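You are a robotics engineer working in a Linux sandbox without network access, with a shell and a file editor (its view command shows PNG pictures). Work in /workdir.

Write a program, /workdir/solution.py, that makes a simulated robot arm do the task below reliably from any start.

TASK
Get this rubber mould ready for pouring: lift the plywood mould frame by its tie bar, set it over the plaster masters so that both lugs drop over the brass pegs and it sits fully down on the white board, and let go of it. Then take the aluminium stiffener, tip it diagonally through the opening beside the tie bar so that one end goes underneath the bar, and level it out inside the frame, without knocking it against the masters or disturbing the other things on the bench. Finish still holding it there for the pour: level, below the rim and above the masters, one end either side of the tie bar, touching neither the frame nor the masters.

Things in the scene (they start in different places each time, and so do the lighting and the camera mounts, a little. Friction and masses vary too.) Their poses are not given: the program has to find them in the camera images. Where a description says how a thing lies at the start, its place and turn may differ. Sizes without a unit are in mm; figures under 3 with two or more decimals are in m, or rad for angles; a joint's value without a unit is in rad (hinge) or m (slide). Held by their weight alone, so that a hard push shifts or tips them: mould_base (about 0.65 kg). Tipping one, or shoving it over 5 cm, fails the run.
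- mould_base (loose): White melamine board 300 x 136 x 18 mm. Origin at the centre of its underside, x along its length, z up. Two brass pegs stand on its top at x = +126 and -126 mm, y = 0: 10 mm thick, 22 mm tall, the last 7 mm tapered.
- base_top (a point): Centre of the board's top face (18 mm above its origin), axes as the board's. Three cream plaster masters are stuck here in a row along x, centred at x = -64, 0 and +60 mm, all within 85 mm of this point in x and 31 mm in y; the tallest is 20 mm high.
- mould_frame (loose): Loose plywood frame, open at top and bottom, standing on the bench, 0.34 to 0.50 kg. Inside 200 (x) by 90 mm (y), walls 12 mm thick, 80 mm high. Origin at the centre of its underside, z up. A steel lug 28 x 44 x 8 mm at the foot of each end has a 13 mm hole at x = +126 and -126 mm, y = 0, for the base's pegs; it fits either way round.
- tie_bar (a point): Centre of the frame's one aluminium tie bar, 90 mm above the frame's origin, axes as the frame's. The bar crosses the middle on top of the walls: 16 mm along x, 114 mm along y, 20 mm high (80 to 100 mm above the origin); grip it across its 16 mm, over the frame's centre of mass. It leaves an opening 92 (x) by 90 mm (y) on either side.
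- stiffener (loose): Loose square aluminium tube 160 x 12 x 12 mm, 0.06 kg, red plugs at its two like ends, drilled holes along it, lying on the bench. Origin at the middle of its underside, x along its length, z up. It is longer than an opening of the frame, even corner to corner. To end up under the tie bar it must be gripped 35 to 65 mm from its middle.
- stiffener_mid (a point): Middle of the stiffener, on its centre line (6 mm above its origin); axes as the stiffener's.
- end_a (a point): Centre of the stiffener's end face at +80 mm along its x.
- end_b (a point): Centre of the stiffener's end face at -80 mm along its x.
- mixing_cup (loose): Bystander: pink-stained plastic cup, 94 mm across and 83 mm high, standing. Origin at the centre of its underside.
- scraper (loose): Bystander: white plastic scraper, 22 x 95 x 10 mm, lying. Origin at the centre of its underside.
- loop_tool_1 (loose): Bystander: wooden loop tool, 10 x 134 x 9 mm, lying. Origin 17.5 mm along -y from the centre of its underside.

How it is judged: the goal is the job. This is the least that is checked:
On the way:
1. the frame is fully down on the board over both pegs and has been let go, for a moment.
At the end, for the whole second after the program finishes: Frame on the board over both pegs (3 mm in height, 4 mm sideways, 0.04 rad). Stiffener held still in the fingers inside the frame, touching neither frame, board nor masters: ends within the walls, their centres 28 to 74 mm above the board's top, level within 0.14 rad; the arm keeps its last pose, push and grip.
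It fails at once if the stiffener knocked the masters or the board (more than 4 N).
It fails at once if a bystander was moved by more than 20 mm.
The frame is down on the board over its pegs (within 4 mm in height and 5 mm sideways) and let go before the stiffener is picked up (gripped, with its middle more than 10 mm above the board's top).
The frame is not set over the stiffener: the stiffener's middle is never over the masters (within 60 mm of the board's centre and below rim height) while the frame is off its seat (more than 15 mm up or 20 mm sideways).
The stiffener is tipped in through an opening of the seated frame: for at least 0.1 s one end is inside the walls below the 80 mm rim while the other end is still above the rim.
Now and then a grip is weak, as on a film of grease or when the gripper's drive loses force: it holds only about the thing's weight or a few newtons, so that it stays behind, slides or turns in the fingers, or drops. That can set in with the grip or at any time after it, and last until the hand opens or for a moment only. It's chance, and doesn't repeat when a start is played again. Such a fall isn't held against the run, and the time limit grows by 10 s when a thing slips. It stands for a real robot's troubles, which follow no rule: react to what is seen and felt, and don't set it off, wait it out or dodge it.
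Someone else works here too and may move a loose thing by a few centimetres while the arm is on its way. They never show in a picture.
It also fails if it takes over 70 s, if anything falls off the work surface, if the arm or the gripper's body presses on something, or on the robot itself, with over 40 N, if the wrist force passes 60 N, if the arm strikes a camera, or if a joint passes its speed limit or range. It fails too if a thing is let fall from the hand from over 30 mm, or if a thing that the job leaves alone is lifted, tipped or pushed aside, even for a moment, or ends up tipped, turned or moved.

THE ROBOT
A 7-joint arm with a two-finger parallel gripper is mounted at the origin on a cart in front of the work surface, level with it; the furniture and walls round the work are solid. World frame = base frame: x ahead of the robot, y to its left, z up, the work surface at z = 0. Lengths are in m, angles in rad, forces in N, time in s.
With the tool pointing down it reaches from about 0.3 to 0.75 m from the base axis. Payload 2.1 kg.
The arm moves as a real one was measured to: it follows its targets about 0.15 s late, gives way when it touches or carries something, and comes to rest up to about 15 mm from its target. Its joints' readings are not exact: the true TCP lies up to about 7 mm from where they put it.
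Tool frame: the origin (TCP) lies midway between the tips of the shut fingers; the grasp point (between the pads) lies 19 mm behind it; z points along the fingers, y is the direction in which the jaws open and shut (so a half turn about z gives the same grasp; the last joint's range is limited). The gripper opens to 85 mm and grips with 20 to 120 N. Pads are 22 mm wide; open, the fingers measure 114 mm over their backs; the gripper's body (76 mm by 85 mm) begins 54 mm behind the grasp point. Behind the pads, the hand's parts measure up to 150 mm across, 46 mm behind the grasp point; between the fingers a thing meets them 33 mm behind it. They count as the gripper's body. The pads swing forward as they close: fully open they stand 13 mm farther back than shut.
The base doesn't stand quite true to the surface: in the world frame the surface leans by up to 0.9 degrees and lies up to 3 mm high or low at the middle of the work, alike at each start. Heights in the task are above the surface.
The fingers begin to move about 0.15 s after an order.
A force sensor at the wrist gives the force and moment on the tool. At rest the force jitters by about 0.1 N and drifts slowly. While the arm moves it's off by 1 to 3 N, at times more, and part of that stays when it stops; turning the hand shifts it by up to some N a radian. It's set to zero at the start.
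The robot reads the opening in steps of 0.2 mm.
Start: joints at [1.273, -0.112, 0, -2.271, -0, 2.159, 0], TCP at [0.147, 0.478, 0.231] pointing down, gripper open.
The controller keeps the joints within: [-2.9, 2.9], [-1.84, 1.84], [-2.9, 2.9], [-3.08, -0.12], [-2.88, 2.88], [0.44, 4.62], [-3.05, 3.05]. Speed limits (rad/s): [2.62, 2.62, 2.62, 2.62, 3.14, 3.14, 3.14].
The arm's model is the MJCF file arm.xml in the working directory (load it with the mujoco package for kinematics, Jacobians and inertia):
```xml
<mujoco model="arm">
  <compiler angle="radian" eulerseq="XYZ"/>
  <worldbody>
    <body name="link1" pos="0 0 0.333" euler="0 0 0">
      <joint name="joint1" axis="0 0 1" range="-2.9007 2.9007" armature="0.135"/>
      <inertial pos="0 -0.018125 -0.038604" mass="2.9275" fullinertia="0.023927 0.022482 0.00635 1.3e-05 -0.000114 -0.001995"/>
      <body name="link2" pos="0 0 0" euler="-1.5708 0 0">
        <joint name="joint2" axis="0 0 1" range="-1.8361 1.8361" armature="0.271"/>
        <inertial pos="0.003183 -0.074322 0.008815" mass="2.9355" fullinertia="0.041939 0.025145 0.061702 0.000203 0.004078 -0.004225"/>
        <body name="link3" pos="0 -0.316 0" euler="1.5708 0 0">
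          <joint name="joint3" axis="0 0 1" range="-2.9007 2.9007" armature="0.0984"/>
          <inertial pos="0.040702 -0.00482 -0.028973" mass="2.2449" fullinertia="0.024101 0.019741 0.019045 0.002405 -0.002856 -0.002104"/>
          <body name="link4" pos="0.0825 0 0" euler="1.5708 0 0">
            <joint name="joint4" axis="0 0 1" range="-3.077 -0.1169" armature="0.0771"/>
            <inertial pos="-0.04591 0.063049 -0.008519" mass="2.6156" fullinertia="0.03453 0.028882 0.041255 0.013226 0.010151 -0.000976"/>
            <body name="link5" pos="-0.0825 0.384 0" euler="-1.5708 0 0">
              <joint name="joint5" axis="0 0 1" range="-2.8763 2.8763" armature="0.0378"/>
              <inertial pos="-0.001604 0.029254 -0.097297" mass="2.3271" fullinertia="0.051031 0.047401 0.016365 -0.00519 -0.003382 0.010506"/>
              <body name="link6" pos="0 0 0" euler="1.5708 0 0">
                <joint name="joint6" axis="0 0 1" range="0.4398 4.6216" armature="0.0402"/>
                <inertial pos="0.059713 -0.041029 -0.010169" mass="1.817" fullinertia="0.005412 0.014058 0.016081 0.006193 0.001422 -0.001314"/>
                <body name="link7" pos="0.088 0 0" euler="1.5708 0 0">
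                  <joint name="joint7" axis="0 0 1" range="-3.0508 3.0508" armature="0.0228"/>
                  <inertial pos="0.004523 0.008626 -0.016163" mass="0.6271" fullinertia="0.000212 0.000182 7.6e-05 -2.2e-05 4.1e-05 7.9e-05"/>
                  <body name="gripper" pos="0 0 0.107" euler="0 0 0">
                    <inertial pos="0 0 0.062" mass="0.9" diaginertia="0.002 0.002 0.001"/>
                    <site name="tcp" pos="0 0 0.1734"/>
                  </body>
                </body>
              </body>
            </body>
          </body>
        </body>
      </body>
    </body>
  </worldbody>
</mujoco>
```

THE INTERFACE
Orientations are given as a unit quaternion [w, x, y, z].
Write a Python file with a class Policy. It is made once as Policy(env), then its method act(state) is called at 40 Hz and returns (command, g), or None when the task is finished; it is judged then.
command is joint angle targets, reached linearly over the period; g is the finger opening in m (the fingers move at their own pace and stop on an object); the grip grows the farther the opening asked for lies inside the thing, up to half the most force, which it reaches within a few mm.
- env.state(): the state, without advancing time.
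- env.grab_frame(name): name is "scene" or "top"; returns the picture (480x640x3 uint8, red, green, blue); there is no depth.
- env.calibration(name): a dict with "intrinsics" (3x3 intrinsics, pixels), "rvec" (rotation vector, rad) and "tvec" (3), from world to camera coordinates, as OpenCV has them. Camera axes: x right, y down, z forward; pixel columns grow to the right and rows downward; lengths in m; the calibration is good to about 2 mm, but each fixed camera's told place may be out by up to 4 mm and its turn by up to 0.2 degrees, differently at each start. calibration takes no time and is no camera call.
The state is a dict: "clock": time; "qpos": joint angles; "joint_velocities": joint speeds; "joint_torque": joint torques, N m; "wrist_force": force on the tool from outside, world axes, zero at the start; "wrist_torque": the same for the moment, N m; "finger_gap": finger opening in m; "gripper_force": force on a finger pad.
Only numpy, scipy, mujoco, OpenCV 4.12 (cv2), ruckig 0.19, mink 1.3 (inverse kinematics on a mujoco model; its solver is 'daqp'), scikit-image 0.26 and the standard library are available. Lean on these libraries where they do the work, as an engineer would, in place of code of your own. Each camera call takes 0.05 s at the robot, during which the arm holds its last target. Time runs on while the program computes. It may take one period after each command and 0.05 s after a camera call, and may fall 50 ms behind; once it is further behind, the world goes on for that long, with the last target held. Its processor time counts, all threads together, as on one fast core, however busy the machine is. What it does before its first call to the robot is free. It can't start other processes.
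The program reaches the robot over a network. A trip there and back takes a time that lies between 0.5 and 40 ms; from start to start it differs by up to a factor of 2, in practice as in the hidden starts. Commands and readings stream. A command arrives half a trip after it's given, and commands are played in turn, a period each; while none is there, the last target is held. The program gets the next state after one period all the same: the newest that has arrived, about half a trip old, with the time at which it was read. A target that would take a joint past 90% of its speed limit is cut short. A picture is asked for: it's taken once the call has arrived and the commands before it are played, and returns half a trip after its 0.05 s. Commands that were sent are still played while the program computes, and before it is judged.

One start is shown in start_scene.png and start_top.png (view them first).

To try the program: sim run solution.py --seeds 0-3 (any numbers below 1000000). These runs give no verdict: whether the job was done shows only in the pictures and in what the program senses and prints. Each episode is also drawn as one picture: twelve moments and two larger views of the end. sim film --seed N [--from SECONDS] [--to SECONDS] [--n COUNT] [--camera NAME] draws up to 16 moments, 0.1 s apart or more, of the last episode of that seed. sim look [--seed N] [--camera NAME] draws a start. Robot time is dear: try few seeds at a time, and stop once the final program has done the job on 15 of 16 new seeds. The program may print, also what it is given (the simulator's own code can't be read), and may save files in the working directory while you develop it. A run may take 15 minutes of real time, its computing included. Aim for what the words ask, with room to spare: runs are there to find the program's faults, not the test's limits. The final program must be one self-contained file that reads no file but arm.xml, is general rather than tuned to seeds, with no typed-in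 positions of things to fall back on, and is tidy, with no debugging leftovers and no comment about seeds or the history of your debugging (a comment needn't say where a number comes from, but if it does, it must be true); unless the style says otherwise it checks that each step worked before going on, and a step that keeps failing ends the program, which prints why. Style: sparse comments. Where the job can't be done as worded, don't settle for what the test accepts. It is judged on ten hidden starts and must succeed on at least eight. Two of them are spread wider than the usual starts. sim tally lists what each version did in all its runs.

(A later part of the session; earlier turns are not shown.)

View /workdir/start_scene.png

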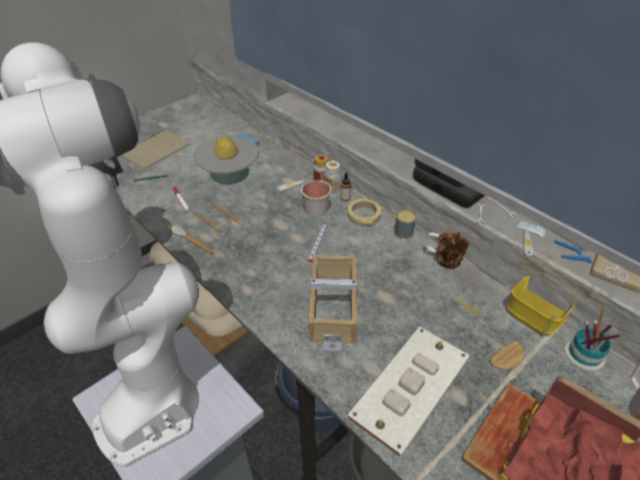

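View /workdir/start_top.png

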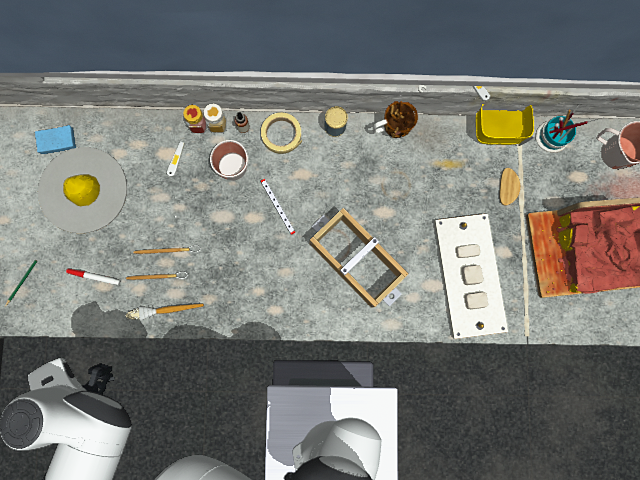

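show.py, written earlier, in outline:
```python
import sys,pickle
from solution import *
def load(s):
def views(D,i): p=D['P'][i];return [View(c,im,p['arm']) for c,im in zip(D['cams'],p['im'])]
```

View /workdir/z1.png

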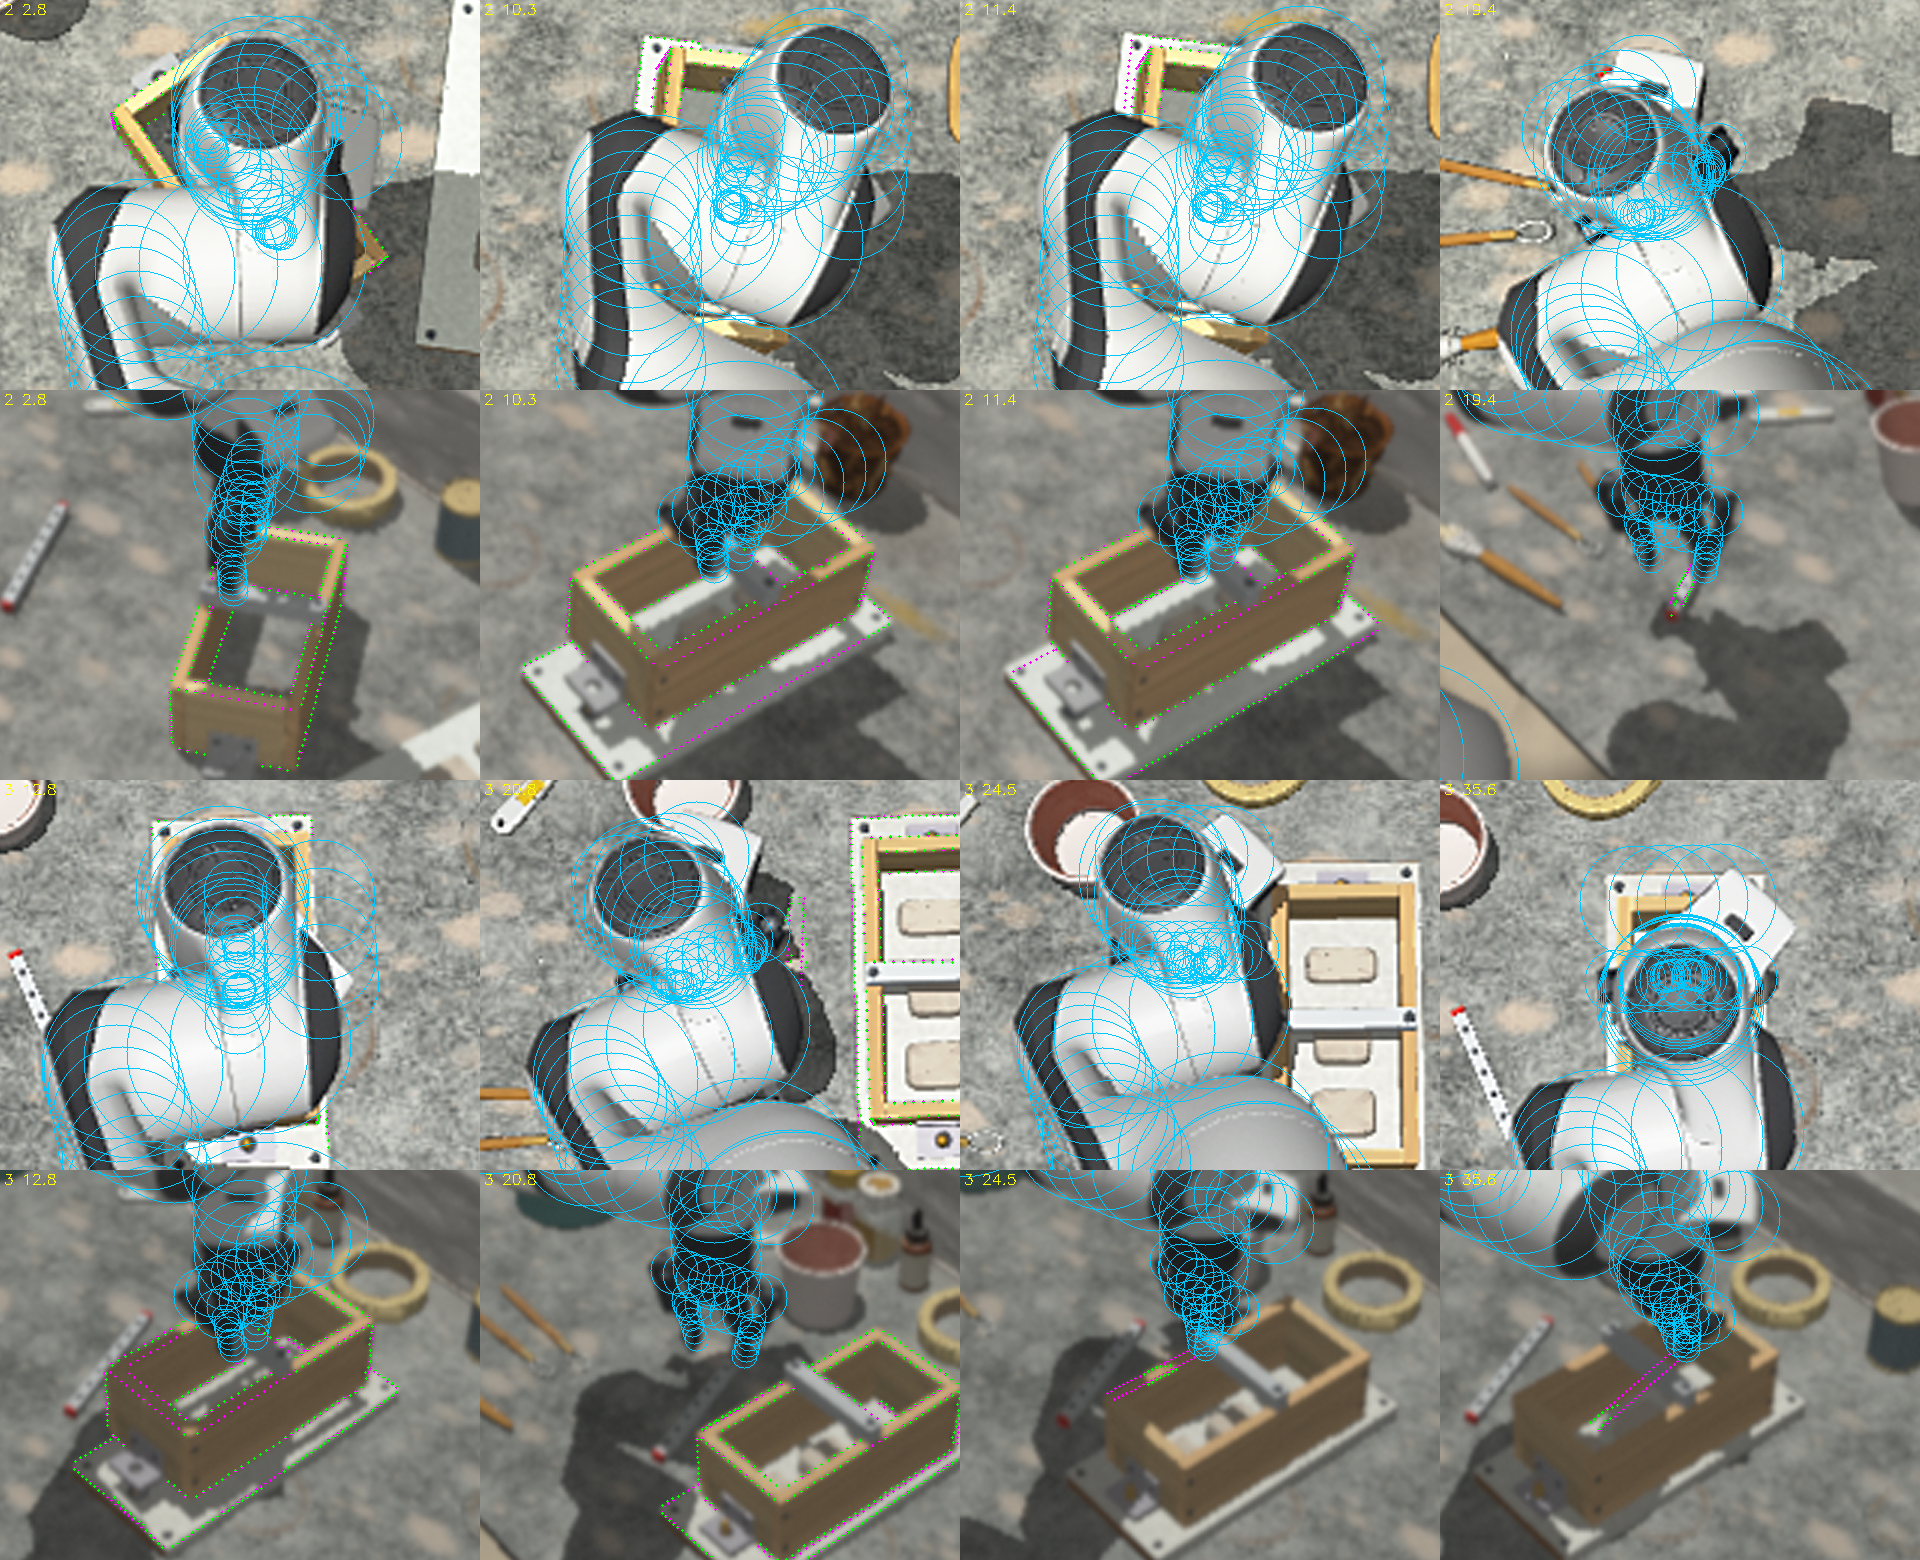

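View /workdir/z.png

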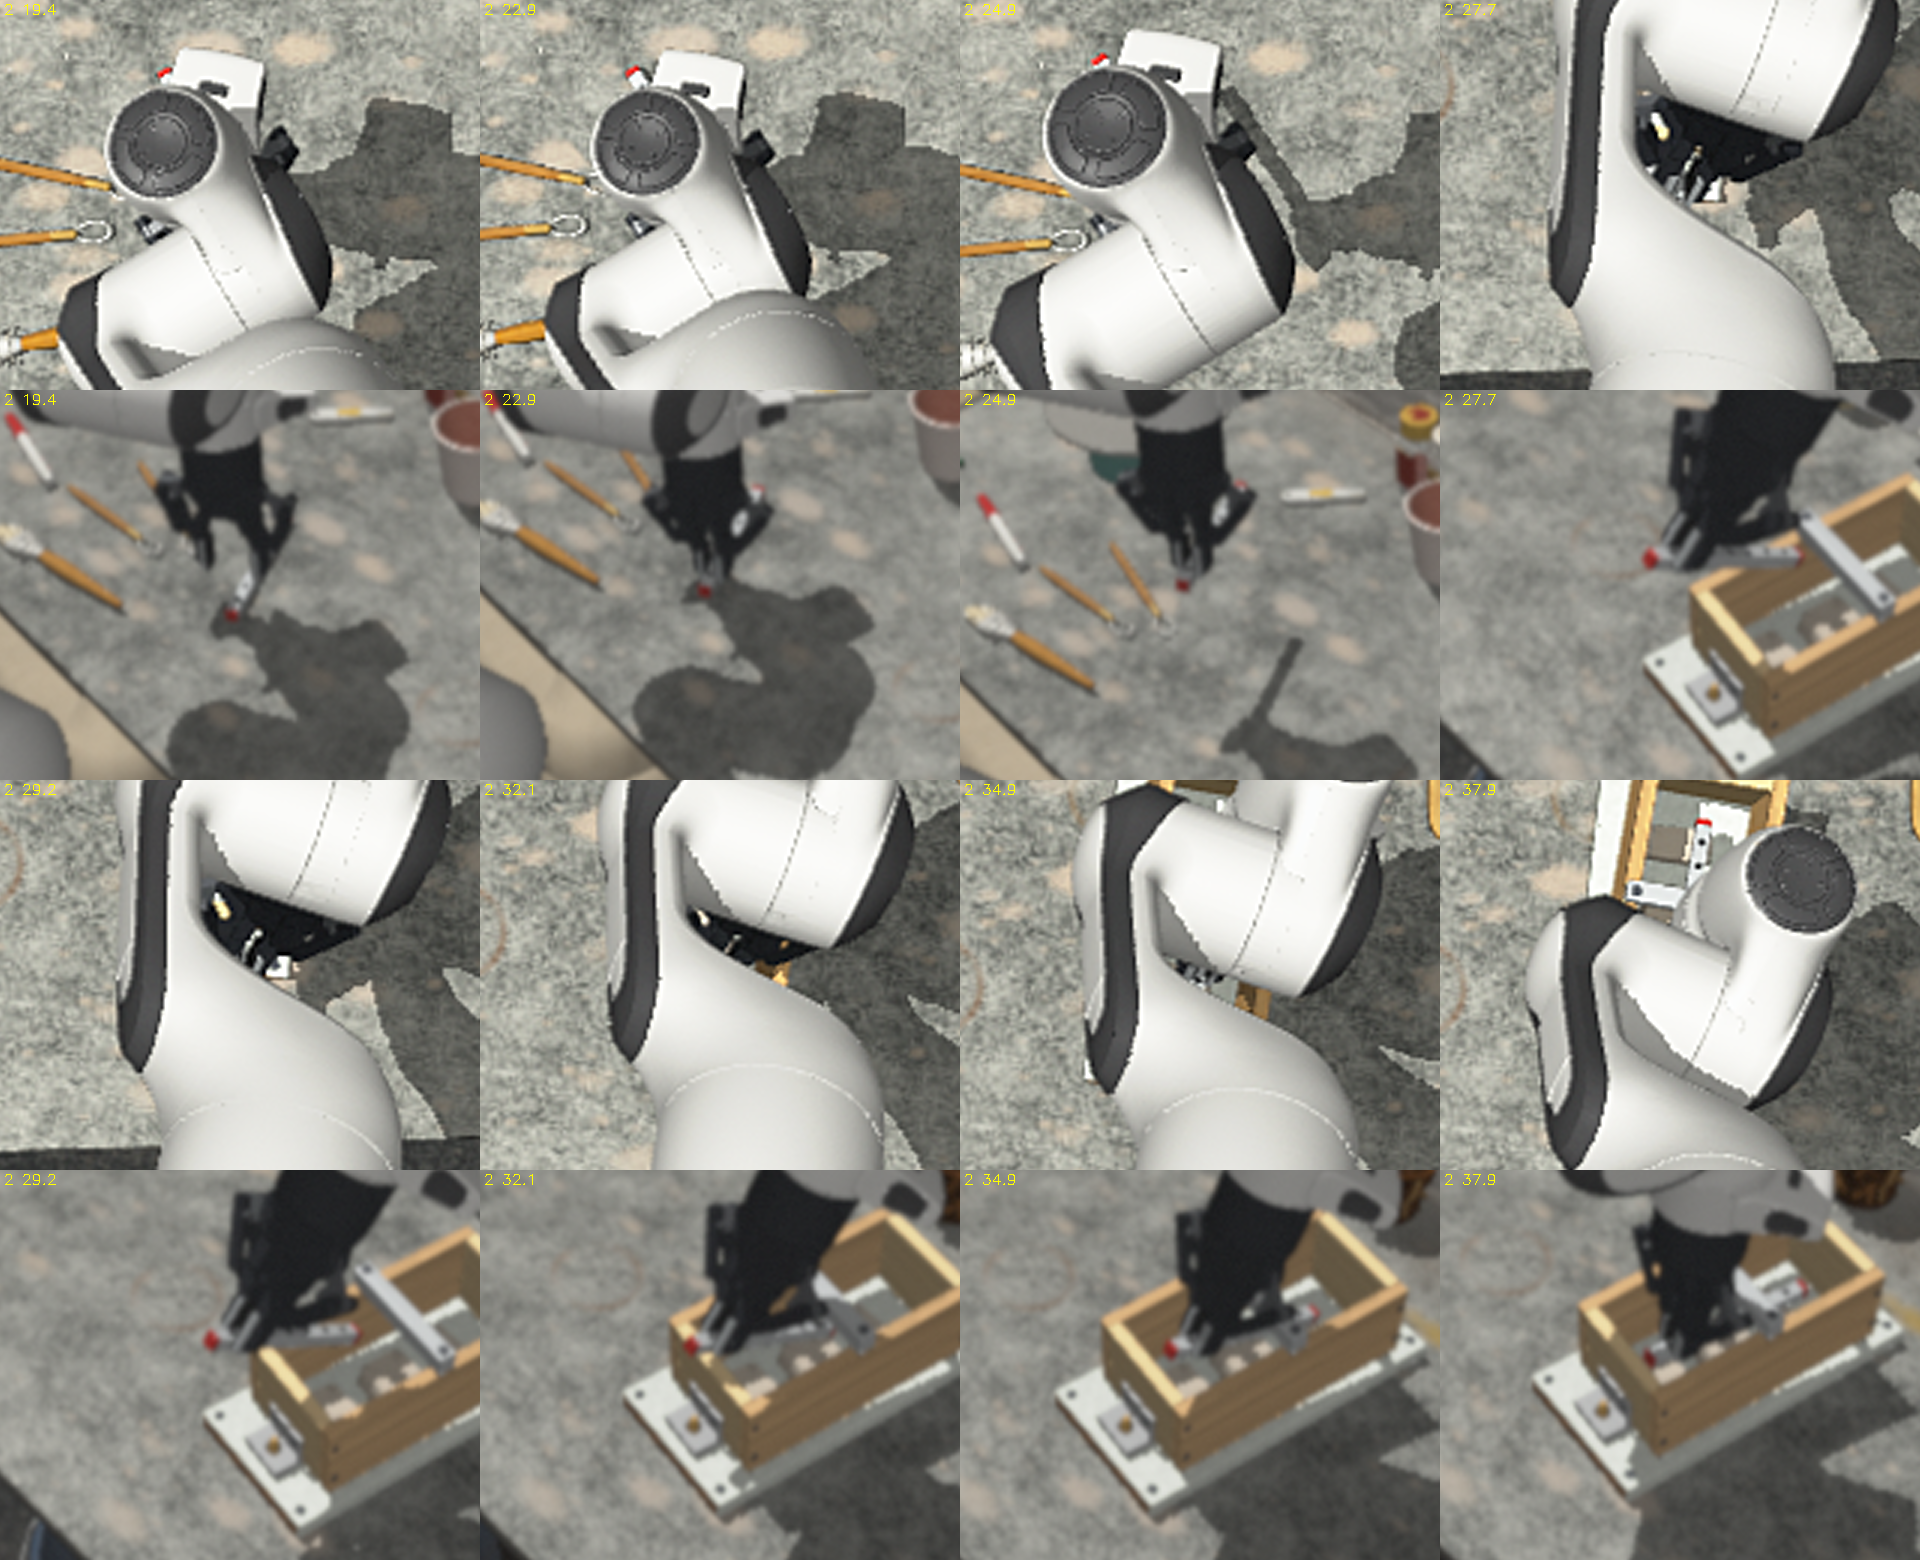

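```bash
cd /workdir; cat > trk.py <<'E'
from show import *
D=load(sys.argv[1]);a=Arm();a.base=D['base'];t0,t1,n=map(float,sys.argv[2:5])
for st,c,g,r,tr in D['L'][::int(n)]:
    if t0<st['clock']<t1:
        R=a.forward(r);M=a.forward(st['qpos'])
        print('%.2f'%st['clock'],R[:3,3]*1e3,(M-R)[:3,3]*1e3,'dq',(st['qpos']-r)*1e3,'trim',tr/FRICTION,'F',st['wrist_force'],'%.1f %.0f'%(st['finger_gap']*1e3,st['gripper_force']))
E
python trk.py 3 9.5 16 4; python trk.py 2 20 21.8 3; python trk.py 2 29.5 32.2 6; python - <<'E'
from show import *
acc=0
for s in range(12):
    d=pickle.load(open(f'data/s{s}.pkl','rb'))
    v=View(Camera(d['cal_top']),d['top'][0],np.zeros((0,4)))
    B,_=best_fit([v],BOARD,search_bench(v,BOARD),RESTING*(1,1,8,5,5,1))
    g=np.stack([*np.meshgrid(np.arange(-160,160.1,.5),np.arange(-80,80.1,.5)),np.full((321,641),18)],2)*MM
    acc=acc+v.sample(v.camera.project(apply(half_turn_near(B,np.eye(4)),g)),np.full(321,BLUE))
acc/=12
for sx in(-1,1):
  for sy in (-1,1):
    m=(abs(g[...,0]-sx*.139)<.008)&(abs(g[...,1]-sy*.057)<.008);w=np.maximum(acc[m].max()*.85-acc[m],0);print((g[m]*w[:,None]).sum(0)/w.sum()*1e3, np.sqrt((acc[m]<(acc[m].max()+acc[m].min())/2).sum()/4/np.pi))
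ims=[]
for s,i in((2,-8),(2,-5),(2,-3),(2,-2),(2,-1),(3,-8),(3,-1),(3,0)):
    D=load(s);v=views(D,i)[1];r,g,b=cv2.split(v.rgb)
    m=cv2.GaussianBlur(r-2*g+b,(0,0),.8);l=cv2.GaussianBlur(r,(0,0),.8)
    x=(m-cv2.GaussianBlur(m,(0,0),3))/(l+30)
    ims.append(cv2.resize(np.clip(x*1000,0,255).astype(np.uint8)[150:350,170:410],None,fx=2,fy=2,interpolation=0))
cv2.imwrite('z.png',np.vstack([np.hstack(ims[:4]),np.hstack(ims[4:])]))
E
```

View /workdir/z.png

```text
9.54 [536.   69.1 130.5] [-2.8  0.9  0.2] dq [-0.4 -5.3  1.4 -5.8  5.9 -2.9 -0.5] trim [ 0.1 -1.4  0.5 -0.   0.2 -0.6  0.3] F [ 0.1  0.6 -4.9] 15.1 58
9.64 [536.4  70.7 130.5] [-3.   0.3  0.2] dq [-1.3 -6.1  1.4 -7.1  4.7 -2.2 -0.5] trim [ 0.2 -1.2  0.4  0.1  0.1 -0.4  0.3] F [-0.2 -0.4 -5.1] 15.1 58
9.74 [536.4  70.7 130.5] [-3.  -0.2  0.1] dq [-1.3 -5.9  1.3 -7.1  1.8 -2.2 -0.5] trim [ 0.3 -1.1  0.3  0.3 -0.1 -0.3  0.3] F [-0.2 -0.6 -5. ] 15.1 58
9.84 [536.4  70.7 130.5] [-3.1 -0.5 -0.3] dq [-1.2 -5.2  1.3 -7.1 -1.4 -2.2 -0.5] trim [ 0.4 -0.9  0.2  0.4 -0.  -0.1  0.4] F [-0.2 -0.6 -5. ] 15.1 58
9.94 [536.4  70.7 130.5] [-3.3 -0.5 -0.8] dq [-0.7 -4.2  1.3 -7.1 -2.6 -2.2 -0.5] trim [ 0.4 -0.8  0.2  0.6  0.1  0.   0.4] F [-0.3 -0.5 -4.8] 15.1 58
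10.04 [536.4  70.7 130.5] [-3.3 -0.5 -1.1] dq [-0.7 -3.3  1.2 -6.7 -2.6 -2.2 -0.5] trim [ 0.5 -0.6  0.1  0.7  0.3  0.2  0.4] F [-0.3 -0.3 -5.1] 15.1 58
10.14 [536.4  70.7 130.5] [-3.  -0.5 -1.3] dq [-0.7 -2.2  1.2 -5.6 -2.6 -2.2 -0.5] trim [ 0.5 -0.5 -0.   0.9  0.4  0.3  0.5] F [-0.5 -0.4 -4.9] 15.1 58
10.24 [536.4  70.7 130.5] [-2.5 -0.4 -1.4] dq [-0.7 -0.8  1.  -4.1 -1.5 -2.2 -0.5] trim [ 0.6 -0.4 -0.1  1.   0.5  0.5  0.5] F [-0.  -0.8 -5. ] 15.1 58
10.57 [536.4  70.7 130.5] [-1.3 -0.  -1.6] dq [-0.7  1.6  0.6 -1.9  1.6 -0.  -0.5] trim [ 0.7 -0.4 -0.2  1.2  0.5  0.6  0.6] F [-0.5 -0.4 -5.1] 15.1 58
10.67 [536.4  70.7 130.4] [-1.3 -0.  -1.5] dq [-0.7  1.5  0.6 -1.8  1.7 -0.2 -0.6] trim [ 0.7 -0.4 -0.2  1.2  0.5  0.6  0.6] F [-0.4 -0.7 -5.1] 15.1 58
10.77 [536.7  70.6 128.3] [-1.4  0.3 -0.1] dq [-0.6 -0.5  0.6  0.4  3.9 -5.7 -1. ] trim [ 0.7 -0.5 -0.2  1.3  0.5  0.6  0.6] F [-0.6 -0.7 -4.2] 15.1 58
10.87 [537.5  70.4 123.5] [-0.8  1.1  0.2] dq [ 0.7  1.2  0.6  4.   4.4 -8.9  2.3] trim [ 0.7 -0.5 -0.2  1.2  0.4  0.7  0.6] F [-0.3 -0.6 -4.9] 15.1 58
10.97 [538.   70.3 119.6] [-0.2  1.7 -1.9] dq [ 2.   6.5  0.6  4.9  2.5 -3.8  6.8] trim [ 0.6 -0.6 -0.2  1.1  0.3  0.8  0.5] F [-0.3 -0.1 -6. ] 15.1 58
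11.07 [538.2  70.2 118.8] [ 0.5  1.6 -3.1] dq [2.  9.5 0.4 5.  1.7 0.8 7.8] trim [ 0.4 -0.7 -0.3  0.9  0.2  0.8  0.3] F [-0.6 -0.5 -5.6] 15.1 58
11.17 [538.2  70.2 118.8] [ 1.1  1.4 -2.8] dq [2.  9.3 0.1 5.  0.7 2.6 7.8] trim [ 0.3 -0.9 -0.3  0.8  0.1  0.7  0.2] F [-0.4 -0.5 -5. ] 15.1 58
11.27 [538.2  70.2 118.8] [ 1.1  1.2 -2.8] dq [ 2.   9.3  0.1  5.  -0.8  2.6  7.5] trim [ 0.1 -1.  -0.3  0.6  0.1  0.5  0. ] F [-0.6 -0.6 -5.3] 15.1 58
11.37 [538.2  70.2 118.8] [ 1.1  1.  -2.8] dq [ 1.6  9.3  0.1  5.  -0.8  2.6  5.1] trim [ 0.  -1.2 -0.3  0.5  0.2  0.4 -0.1] F [-0.3 -0.1 -5. ] 15.1 58
11.47 [538.2  70.2 118.8] [ 1.2  0.3 -2.8] dq [ 0.2  9.3  0.1  5.  -0.8  2.6  1.7] trim [-0.1 -1.3 -0.3  0.3  0.2  0.2 -0.3] F [-0.6 -0.3 -5.2] 15.1 58
11.57 [538.2  70.2 118.8] [ 1.4 -0.5 -2.7] dq [-1.2  9.1  0.1  5.  -0.8  2.6 -2.2] trim [ 0.  -1.5 -0.3  0.2  0.3  0.1 -0.2] F [-0.6 -0.5 -5.1] 15.1 58
11.67 [538.2  70.2 118.8] [ 1.5 -0.5 -2.5] dq [-1.4  8.7  0.1  5.  -0.8  2.6 -3.4] trim [ 0.1 -1.5 -0.3  0.   0.4 -0.1 -0.1] F [-0.3 -0.4 -5.2] 15.1 58
11.93 [538.2  70.2 118.8] [ 1.1 -0.6 -2. ] dq [-1.3  6.7  0.1  3.5 -0.8  2.6 -3.4] trim [ 0.2 -1.5 -0.3 -0.1  0.4 -0.2  0. ] F [-0.1 -0.4 -5.3] 15.1 58
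12.03 [538.2  70.2 118.8] [ 0.9 -0.5 -2. ] dq [-1.4  6.6  0.1  3.4  0.5  2.1 -5.3] trim [ 0.2 -1.5 -0.3 -0.1  0.4 -0.3  0.1] F [-0.2 -0.6 -5.2] 15.1 58
12.13 [538.4  69.8 119. ] [ 0.1  0.3 -2.1] dq [-0.6  6.3  0.1  3.2  4.7 -0.3 -7.5] trim [ 0.3 -1.5 -0.3 -0.3  0.3 -0.3  0.2] F [ 0.  -0.3 -5.1] 15.1 58
12.23 [538.4  69.7 119. ] [-0.6  0.7 -2.2] dq [ 0.7  5.1  0.1  1.5  3.1 -0.6 -2.8] trim [ 0.3 -1.5 -0.4 -0.4  0.1 -0.3  0.4] F [-0.5 -0.5 -5. ] 15.1 58
12.33 [538.4  69.7 119. ] [-0.8  0.5 -2.2] dq [ 0.8  4.7  0.1  1.   1.6 -0.6 -0.5] trim [ 0.2 -1.5 -0.4 -0.5 -0.  -0.2  0.5] F [-0.1 -0.6 -5.1] 15.1 58
12.43 [538.4  69.7 119. ] [-1.   0.2 -2.2] dq [ 0.8  4.2  0.1  0.2 -1.4 -0.6  3.3] trim [ 0.2 -1.5 -0.4 -0.5  0.  -0.2  0.4] F [-0.3 -0.3 -5.2] 15.1 58
12.53 [538.4  69.7 119. ] [-1.1  0.1 -2.2] dq [ 0.8  4.   0.1  0.  -2.4 -0.6  3.8] trim [ 0.1 -1.5 -0.4 -0.5  0.2 -0.1  0.2] F [-0.4 -0.2 -5.1] 15.1 58
12.63 [538.4  69.7 119. ] [-1.   0.  -2.1] dq [ 0.8  3.9  0.1 -0.  -2.4 -0.6  3.8] trim [ 0.  -1.5 -0.4 -0.5  0.3 -0.1  0.1] F [-0.3 -0.3 -5.2] 15.1 58
12.73 [538.4  69.7 119. ] [-1.  -0.1 -2.1] dq [ 0.6  3.9 -0.  -0.  -2.4 -0.6  3.8] trim [-0.  -1.5 -0.4 -0.5  0.5 -0.1 -0.1] F [-0.3 -0.4 -5.2] 15.1 58
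12.83 [538.4  69.7 119. ] [-1.  -0.2 -2.1] dq [ 0.2  3.9  0.  -0.  -0.9 -0.6  2.5] trim [-0.  -1.5 -0.4 -0.5  0.6 -0.  -0.2] F [-0.3 -0.6 -5.1] 15.1 58
13.09 [538.4  69.7 119. ] [-1.1  0.1 -2.2] dq [-0.2  3.9 -0.3 -0.   4.8 -0.6 -5.1] trim [-0.  -1.5 -0.4 -0.5  0.5  0.  -0.1] F [-0.3 -0.4 -5.2] 15.1 58
13.19 [538.8  69.9 118.9] [-1.5  0.  -2.1] dq [ -1.    2.8  -0.3  -1.3   8.3  -0.6 -11.1] trim [ 0.  -1.5 -0.4 -0.5  0.4  0.1  0. ] F [-0.3 -0.6 -5.3] 15.1 58
13.29 [538.9  69.9 118.9] [-1.6 -0.1 -2. ] dq [ -1.    2.4  -0.2  -1.6   7.5  -0.6 -10.9] trim [ 0.1 -1.5 -0.3 -0.4  0.2  0.1  0.2] F [-0.3 -0.6 -5.1] 15.1 58
13.39 [538.9  69.9 118.9] [-1.6 -0.3 -2. ] dq [-0.8  2.4 -0.3 -1.7  4.7 -0.6 -8.1] trim [ 0.2 -1.5 -0.3 -0.2  0.1  0.1  0.3] F [-0.2 -0.4 -5.4] 15.1 58
13.49 [538.9  69.9 118.9] [-1.5 -0.4 -2. ] dq [-0.4  2.3 -0.3 -1.6  1.  -0.6 -3.4] trim [ 0.2 -1.5 -0.3 -0.1 -0.1  0.2  0.5] F [-0.1 -0.3 -5.1] 15.1 58
13.59 [538.9  69.9 118.9] [-1.5 -0.6 -2. ] dq [ 0.1  2.3 -0.3 -1.6 -2.6 -0.6  1.5] trim [ 0.2 -1.5 -0.3  0.   0.   0.2  0.5] F [-0.2 -0.4 -5.5] 15.1 58
13.69 [538.9  69.9 118.9] [-1.5 -0.7 -2. ] dq [ 0.1  2.4 -0.2 -1.6 -3.5 -0.6  4.2] trim [ 0.2 -1.5 -0.3  0.1  0.2  0.3  0.3] F [-0.2 -0.4 -5.1] 15.1 58
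13.79 [538.9  69.9 118.9] [-1.5 -0.7 -2. ] dq [ 0.1  2.4 -0.3 -1.6 -3.4 -0.6  4.2] trim [ 0.2 -1.5 -0.2  0.3  0.3  0.3  0.2] F [-0.2 -0.2 -5. ] 15.1 58
13.89 [538.9  69.9 118.9] [-1.5 -0.7 -2. ] dq [ 0.1  2.3 -0.2 -1.7 -3.2 -0.6  4.2] trim [ 0.2 -1.5 -0.2  0.4  0.5  0.4  0. ] F [-0.1 -0.3 -5.2] 15.1 58
14.15 [538.9  69.9 118.9] [-1.5 -0.2 -2. ] dq [ 0.1  2.3 -0.3 -1.6  0.8 -0.6  1.5] trim [ 0.2 -1.5 -0.2  0.5  0.4  0.4 -0.1] F [-0.3 -0.3 -5.2] 15.1 58
14.25 [538.9  69.9 117.7] [-1.6 -0.2 -0.8] dq [ 0.2  0.1 -0.3 -1.1  1.  -3.6  0.4] trim [ 0.2 -1.5 -0.2  0.5  0.4  0.5 -0.1] F [-0.3 -0.2 -4.8] 15.1 58
14.35 [538.9  69.9 114.7] [-1.6 -0.1  0.7] dq [ 0.4 -2.4 -0.3  0.2  1.1 -7.9 -0.5] trim [ 0.2 -1.4 -0.2  0.5  0.4  0.5 -0.1] F [-0.  -0.7 -5. ] 15.1 58
14.45 [538.9  69.9 111.7] [-1.4 -0.   0.9] dq [ 0.5 -2.8 -0.3  0.1  1.2 -7.3 -0.6] trim [ 0.1 -1.4 -0.2  0.5  0.3  0.6 -0.1] F [-0.3 -0.3 -5. ] 15.1 58
14.55 [538.9  69.9 108.7] [-0.6  0.3  1.1] dq [ 0.7 -3.7 -0.3 -1.9  1.3 -1.5 -0.6] trim [ 0.1 -1.3 -0.2  0.6  0.3  0.7 -0. ] F [ 0.2  0.6 -4.1] 15.1 58
14.65 [538.9  70.  105.7] [-0.4  0.4  1.4] dq [ 0.9 -4.7 -0.3 -3.   1.4  0.5 -0.7] trim [ 0.1 -1.2 -0.2  0.6  0.2  0.7 -0. ] F [-0.4  0.2 -4.3] 15.1 58
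14.75 [539.   70.  102.7] [-0.2  0.6  1.2] dq [ 1.  -3.6 -0.2 -2.1  1.5  0.7 -0.7] trim [ 0.1 -1.1 -0.1  0.7  0.2  0.7  0. ] F [-0.1  0.8 -4.6] 15.1 58
14.85 [539.   70.   99.7] [-0.3  0.6  0.4] dq [ 1.2 -1.5 -0.3 -1.2  1.5  0.3 -0.8] trim [ 0.  -1.1 -0.1  0.8  0.1  0.7  0. ] F [-0.3 -0.2 -4.6] 15.1 58
14.95 [539.   70.   96.7] [-0.2  0.7 -0.3] dq [ 1.4  0.5 -0.3 -0.3  1.   0.4 -0.8] trim [-0.  -1.1 -0.1  0.8  0.1  0.6  0.1] F [-0.   0.1 -5. ] 15.1 58
15.05 [539.   70.   93.7] [-0.3  0.7 -0.7] dq [ 1.5  1.6 -0.2  0.6  0.3 -0.3 -0.9] trim [-0.1 -1.1 -0.1  0.8  0.   0.6  0.1] F [-0.4 -0.7 -5.1] 15.1 58
15.15 [539.   70.   90.7] [0.2 0.5 0.4] dq [ 1.  -0.1 -0.2  1.3  0.3 -1.7 -0.9] trim [-0.1 -1.2 -0.1  0.7  0.   0.7  0.1] F [-0.8  0.2  0.8] 15.1 59
15.25 [539.   70.   87.7] [0.5 0.3 3.4] dq [ 0.9 -6.3 -0.2  1.7  0.4 -7.1 -1. ] trim [-0.2 -1.1 -0.1  0.7  0.   0.8  0.2] F [-1.2 -0.5  1.5] 15.1 59
15.35 [539.   70.   84.7] [0.5 0.1 6.2] dq [  0.5 -12.6  -0.2   1.2   0.5 -12.   -1. ] trim [-0.2 -1.  -0.1  0.6 -0.   0.8  0.2] F [-2.2 -1.2  5. ] 15.1 60
15.45 [539.5  70.   90.9] [-0.  -0.2 -0.2] dq [-0.5  0.   0.  -0.9  0.   1.6 -0. ] trim [-0.2 -1.  -0.1  0.6 -0.   0.8  0.2] F [-3.5 -1.8  8.8] 15.1 60
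15.55 [539.5  70.   90.9] [ 0.1 -0.2 -0.1] dq [-0.6 -0.3  0.1 -1.   0.   2.   0. ] trim [-0.2 -1.  -0.1  0.6 -0.   0.8  0.2] F [-2.4 -0.1  4.9] 15.1 60
15.81 [539.5  70.   90.9] [ 0.1 -0.2 -0.1] dq [-0.6 -0.3  0.1 -1.  -0.   2.   0. ] trim [-0.2 -1.  -0.1  0.6 -0.   0.8  0.2] F [-2.2 -0.3  4.7] 15.1 60
15.91 [539.5  70.   90.9] [ 0.1 -0.2 -0.1] dq [-0.6 -0.3  0.1 -1.   0.   2.  -0. ] trim [-0.2 -1.  -0.1  0.6 -0.   0.8  0.2] F [-2.1 -0.1  4.8] 15.1 60
20.03 [442.7 258.8  39.7] [ 0.2  0.9 -0.9] dq [ 0.7  2.5  0.5 -0.2  1.1  5.1  0.8] trim [ 0.2 -1.5 -0.2  0.4  0.2 -0.1  0.3] F [-0.3 -0.2  0.3] 44.9 0
20.11 [442.7 258.7  37.8] [0.  0.9 0.9] dq [ 0.8 -1.9  0.5 -0.5  1.1  0.6  1.7] trim [ 0.2 -1.5 -0.2  0.4  0.2 -0.1  0.3] F [-0.1 -0.   0.7] 44.9 0
20.18 [442.7 258.6  33.4] [-1.4  0.2  2.5] dq [ 1.1 -7.4  0.5 -1.2  1.1 -9.6  3.6] trim [ 0.2 -1.5 -0.2  0.4  0.2 -0.1  0.3] F [-0.1  0.2  1.1] 44.9 0
20.26 [442.8 258.4  27.9] [-3.1 -0.6  2.4] dq [  1.4  -8.9   0.5  -2.3   1.1 -15.8   5.3] trim [ 0.2 -1.4 -0.2  0.4  0.2 -0.1  0.2] F [-0.1 -0.2  0.4] 44.9 0
20.33 [442.8 258.3  23.1] [-3.8 -0.9  1.2] dq [  1.7  -7.1   0.5  -3.5   1.1 -13.9   5.6] trim [ 0.1 -1.4 -0.2  0.5  0.1 -0.   0.2] F [ 0.  -0.7 -0.3] 44.9 0
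20.41 [442.8 258.2  20.5] [-3.8 -0.8 -0.3] dq [ 1.7 -3.5  0.5 -3.8  1.1 -8.9  5. ] trim [ 0.  -1.3 -0.2  0.6  0.1  0.1  0.1] F [-0.1 -0.4 -1.1] 44.9 0
20.48 [442.8 258.2  20. ] [-3.2 -0.6 -0.5] dq [ 1.6 -2.4  0.5 -3.5  1.1 -6.2  4.2] trim [-0.1 -1.2 -0.3  0.7  0.   0.2 -0.1] F [-0.3 -0.2 -0. ] 44.9 0
20.56 [442.8 258.2  20. ] [-2.3 -0.2  0. ] dq [ 1.3 -2.4  0.5 -2.   1.2 -6.   2.9] trim [-0.1 -1.1 -0.3  0.8 -0.1  0.3 -0.2] F [ 0.1 -0.1  0.3] 44.9 0
20.63 [442.8 258.2  20. ] [-1.9 -0.3  0.2] dq [ 0.7 -2.3  0.5 -1.4  1.2 -5.9  1. ] trim [-0.2 -1.  -0.3  0.9 -0.1  0.4 -0.2] F [-0.3  0.   0.3] 44.9 0
20.71 [442.8 258.2  19.3] [-1.7 -0.5  0.6] dq [ 0.2 -3.3  0.5 -1.7  1.2 -6.2 -1.4] trim [-0.2 -0.9 -0.3  0.9 -0.1  0.4 -0.2] F [ 0.1 -0.1  0.4] 44.9 0
20.78 [442.8 258.2  17.3] [-1.6 -0.6  0.8] dq [-0.  -4.1  0.5 -2.1  1.2 -6.3 -2.9] trim [-0.2 -0.9 -0.3  1.  -0.2  0.5 -0.2] F [-0.1 -0.1  0.4] 44.9 0
20.86 [442.8 258.2  15.1] [-1.6 -0.6 -0. ] dq [-0.  -2.   0.5 -2.1  1.1 -3.8 -2.9] trim [-0.2 -0.8 -0.4  1.  -0.2  0.5 -0.1] F [-0.3 -0.7 -0.1] 44.9 0
20.93 [442.8 258.2  12.8] [-1.4 -0.5 -0.7] dq [-0.  -0.1  0.5 -1.8  0.8 -1.6 -2.9] trim [-0.2 -0.8 -0.4  1.1 -0.2  0.6 -0.1] F [ 0.  -0.2  0.1] 44.9 0
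21.01 [442.8 258.2  10.6] [-1.1 -0.3 -0.9] dq [ 0.   1.1  0.5 -1.1  0.4 -0.4 -2.9] trim [-0.2 -0.8 -0.4  1.1 -0.2  0.6 -0. ] F [ 0.2 -0.   0.4] 44.9 0
21.08 [442.8 258.2   8.3] [-0.8 -0.1 -0.9] dq [ 0.   1.5  0.5 -0.5  0.4  0.2 -3. ] trim [-0.2 -0.9 -0.4  1.1 -0.2  0.6  0. ] F [0.1 0.  0.2] 44.9 0
21.16 [442.8 258.2   6.1] [-0.6  0.  -0.8] dq [ 0.   1.6  0.5 -0.1  0.4  0.4 -3. ] trim [-0.2 -0.9 -0.4  1.1 -0.3  0.6  0.1] F [-0.3 -0.3 -0.1] 44.9 0
21.23 [442.8 258.2   3.8] [-0.5  0.1 -0.7] dq [ 0.   1.4  0.5 -0.1  0.4  0.3 -3. ] trim [-0.2 -0.9 -0.4  1.1 -0.3  0.6  0.1] F [-0.5  0.2  0.1] 44.9 0
21.31 [442.8 258.2   1.6] [-0.5  0.1 -0.6] dq [ 0.1  1.1  0.5 -0.1  0.5  0.1 -3. ] trim [-0.2 -1.  -0.4  1.1 -0.3  0.6  0.2] F [-0.2  0.1  0.2] 44.9 0
21.38 [442.4 258.3   0.5] [0.1 0.1 0.2] dq [ 0.  -0.4 -0.  -0.   0.  -0.   2.8] trim [-0.2 -1.  -0.4  1.1 -0.3  0.6  0.1] F [-5.4 -2.8 10.3] 45.1 5
21.46 [442.4 258.3   0.6] [0.1 0.  0.1] dq [-0.1 -0.1  0.1 -0.  -0.1  0.2  4.7] trim [-0.2 -1.  -0.4  1.1 -0.3  0.6  0.1] F [-4.8 -2.2  8.8] 44.9 4
21.53 [442.4 258.3   1.8] [ 0.2  0.1 -0.9] dq [-0.2  2.5  0.1  0.6 -0.2  2.6  4.7] trim [-0.2 -1.  -0.4  1.1 -0.3  0.5  0. ] F [-0.3 -0.   0.3] 44.9 0
21.61 [442.4 258.3   3.9] [ 0.7  0.4 -2.2] dq [-0.3  6.5  0.2  1.6 -0.3  7.2  4.1] trim [-0.2 -1.1 -0.5  1.1 -0.3  0.4 -0.1] F [-0.5 -0.2 -0.3] 44.9 0
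21.68 [442.4 258.3   5.3] [ 1.3  0.8 -2.5] dq [-0.3  8.   0.3  2.2 -0.3 10.4  2.6] trim [-0.1 -1.2 -0.5  1.  -0.2  0.3 -0.2] F [-0.5 -0.1  0.8] 44.9 0
21.76 [442.4 258.3   5.5] [ 1.4  0.8 -2.5] dq [-0.4  8.2  0.3  2.3 -0.4 10.8  1. ] trim [-0.1 -1.3 -0.5  0.9 -0.2  0.2 -0.3] F [-0.3 -0.2 -0.3] 44.9 0
29.57 [ 389.  -186.3  183.8] [ 0.1  0.4 -1.8] dq [-0.1  4.9  1.   1.   0.   0.9  0.7] trim [ 0.5 -1.5 -0.6 -0.2 -0.3  0.   0.3] F [-0.4 -0.4 -0.7] 10.0 61
29.73 [ 389.4 -186.7  183.4] [-0.6 -0.2 -0.9] dq [ 1.2  4.4 -1.5  2.6 -0.8 -3.2 -0.5] trim [ 0.5 -1.5 -0.5 -0.4 -0.2  0.2  0.4] F [-0.6 -0.1  0. ] 10.0 61
29.88 [ 389.4 -186.7  183.4] [-0.7 -0.4 -1.5] dq [ 1.2  2.3 -2.2 -1.4 -0.9  1.7  0.2] trim [ 0.3 -1.5 -0.3 -0.4 -0.1  0.2  0.4] F [-0.7 -0.8 -0.4] 10.0 61
30.02 [ 389.5 -186.7  182. ] [-0.8 -0.4 -0.2] dq [ 1.3  0.2 -2.2 -0.7 -0.8 -1.  -0. ] trim [ 0.3 -1.5 -0.2 -0.3 -0.1  0.1  0.3] F [-0.5 -0.8 -0.2] 10.0 61
30.18 [ 390.4 -187.   173.5] [-2.5  0.3  1.5] dq [ 1.  -7.1 -2.2 -5.9 -0.7 -3.  -1.3] trim [ 0.2 -1.4 -0.2 -0.3 -0.1  0.2  0.4] F [-0.8  0.3 -0.4] 10.0 61
30.32 [ 393.  -187.5  164.5] [-3.   0.2  0. ] dq [  0.2  -7.9  -1.9 -10.9  -0.8   3.3   0.1] trim [ 0.2 -1.4 -0.1 -0.2 -0.   0.2  0.4] F [-0.  -0.4 -0.3] 10.0 61
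30.48 [ 396.8 -188.4  156.6] [-3.6  0.5 -0.6] dq [ -1.1 -10.1  -0.6 -15.8  -1.1   7.5   1.3] trim [ 0.2 -1.3 -0.1 -0.2 -0.   0.1  0.4] F [-0.7 -0.6 -0.4] 10.0 61
30.62 [ 401.2 -189.4  149.9] [-3.7  0.5 -0.2] dq [ -1.4 -11.2  -0.1 -16.4  -1.6   7.6   0.2] trim [ 0.3 -1.3 -0.1 -0.1  0.   0.1  0.3] F [-0.6 -0.2 -0.4] 10.0 61
30.77 [ 406.7 -190.7  144.2] [-4.8  0.6  0.8] dq [ -1.6 -10.6  -0.1 -13.8  -2.4  -0.   -1.4] trim [ 0.3 -1.2 -0.1 -0.1  0.1  0.   0.4] F [-0.7 -0.4 -0.4] 10.0 61
30.93 [ 415.5 -192.7  138. ] [-4.7  0.6  0.6] dq [ -1.4  -9.2  -0.1 -12.8  -2.3  -0.9   0.3] trim [ 0.3 -1.2 -0.1 -0.   0.1  0.1  0.4] F [-0.6 -0.6 -0.3] 10.0 61
31.07 [ 426.4 -195.2  131.7] [-4.4  0.7 -0.1] dq [ -1.3  -7.8  -0.1 -12.7  -1.8   0.7   1. ] trim [ 0.4 -1.1 -0.1  0.   0.2  0.1  0.3] F [-0.4 -0.3 -1. ] 10.0 61
31.23 [ 437.3 -197.7  125.8] [-4.1  0.5 -0.2] dq [ -1.7  -7.   -0.1 -11.7  -0.9   1.    0.3] trim [ 0.4 -1.1 -0.1  0.1  0.2  0.   0.3] F [-0.  -0.7 -0.6] 10.0 61
31.38 [ 444.7 -199.4  121.8] [-2.4  0.2 -0.7] dq [-1.8 -4.3 -0.1 -8.8  0.3  3.8 -0.1] trim [ 0.6 -0.9 -0.1  0.3  0.2 -0.1  0.3] F [ 0.2 -0.4 -0.4] 10.0 61
31.52 [ 445.4 -199.6  121.5] [-1.5  0.2 -0.9] dq [-1.1 -3.2 -0.1 -7.4  0.6  5.  -0.1] trim [ 0.7 -0.7 -0.1  0.5  0.1 -0.3  0.3] F [-0.3 -0.1 -0.4] 10.0 61
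31.68 [ 445.4 -199.6  121.5] [-0.6  1.1 -1.3] dq [ 1.2 -1.3 -0.1 -5.6  0.6  5.  -0.1] trim [ 0.7 -0.5 -0.1  0.7  0.1 -0.6  0.3] F [-0.5 -0.  -0.1] 10.0 61
31.82 [ 445.4 -199.6  121.5] [ 0.2  0.9 -2. ] dq [ 1.6  2.3 -0.1 -2.2  0.6  4.9 -0.1] trim [ 0.5 -0.6 -0.   0.9 -0.  -0.8  0.4] F [-0.2 -0.  -0.6] 10.0 61
31.98 [ 445.4 -199.6  121.5] [ 0.4  0.8 -1.5] dq [ 1.5  3.3 -0.1  0.5  0.6  1.7 -0.1] trim [ 0.3 -0.8 -0.   1.  -0.1 -1.   0.4] F [-0.5 -0.2 -0.8] 10.0 61
32.12 [ 445.4 -199.6  121.5] [ 0.1  0.8 -0.9] dq [ 1.5  3.3 -0.1  2.2  0.6 -2.  -0.1] trim [ 0.2 -1.  -0.   0.8 -0.1 -0.9  0.4] F [-0.6 -0.3 -0.8] 10.0 61
[-140.8  -56.5   18. ] 4.136321600453566
[-140.9   55.9   18. ] 4.136321600453566
[140.8 -56.9  18. ] 4.1073621666150775
[140.7  56.1  18. ] 4.21257357855579
```

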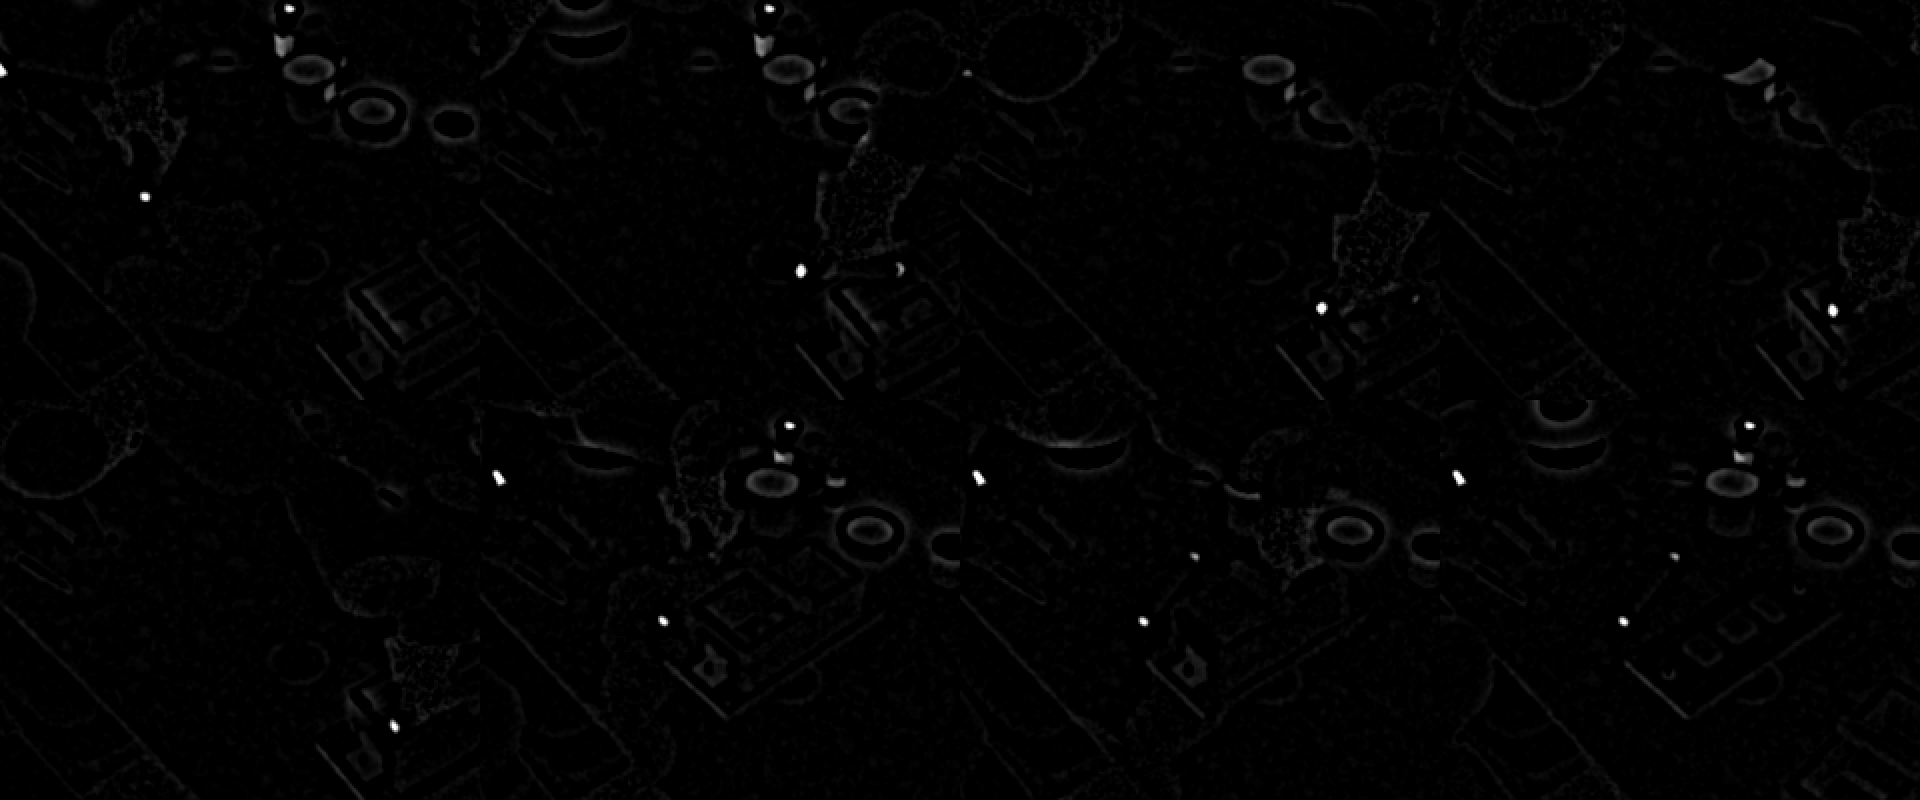

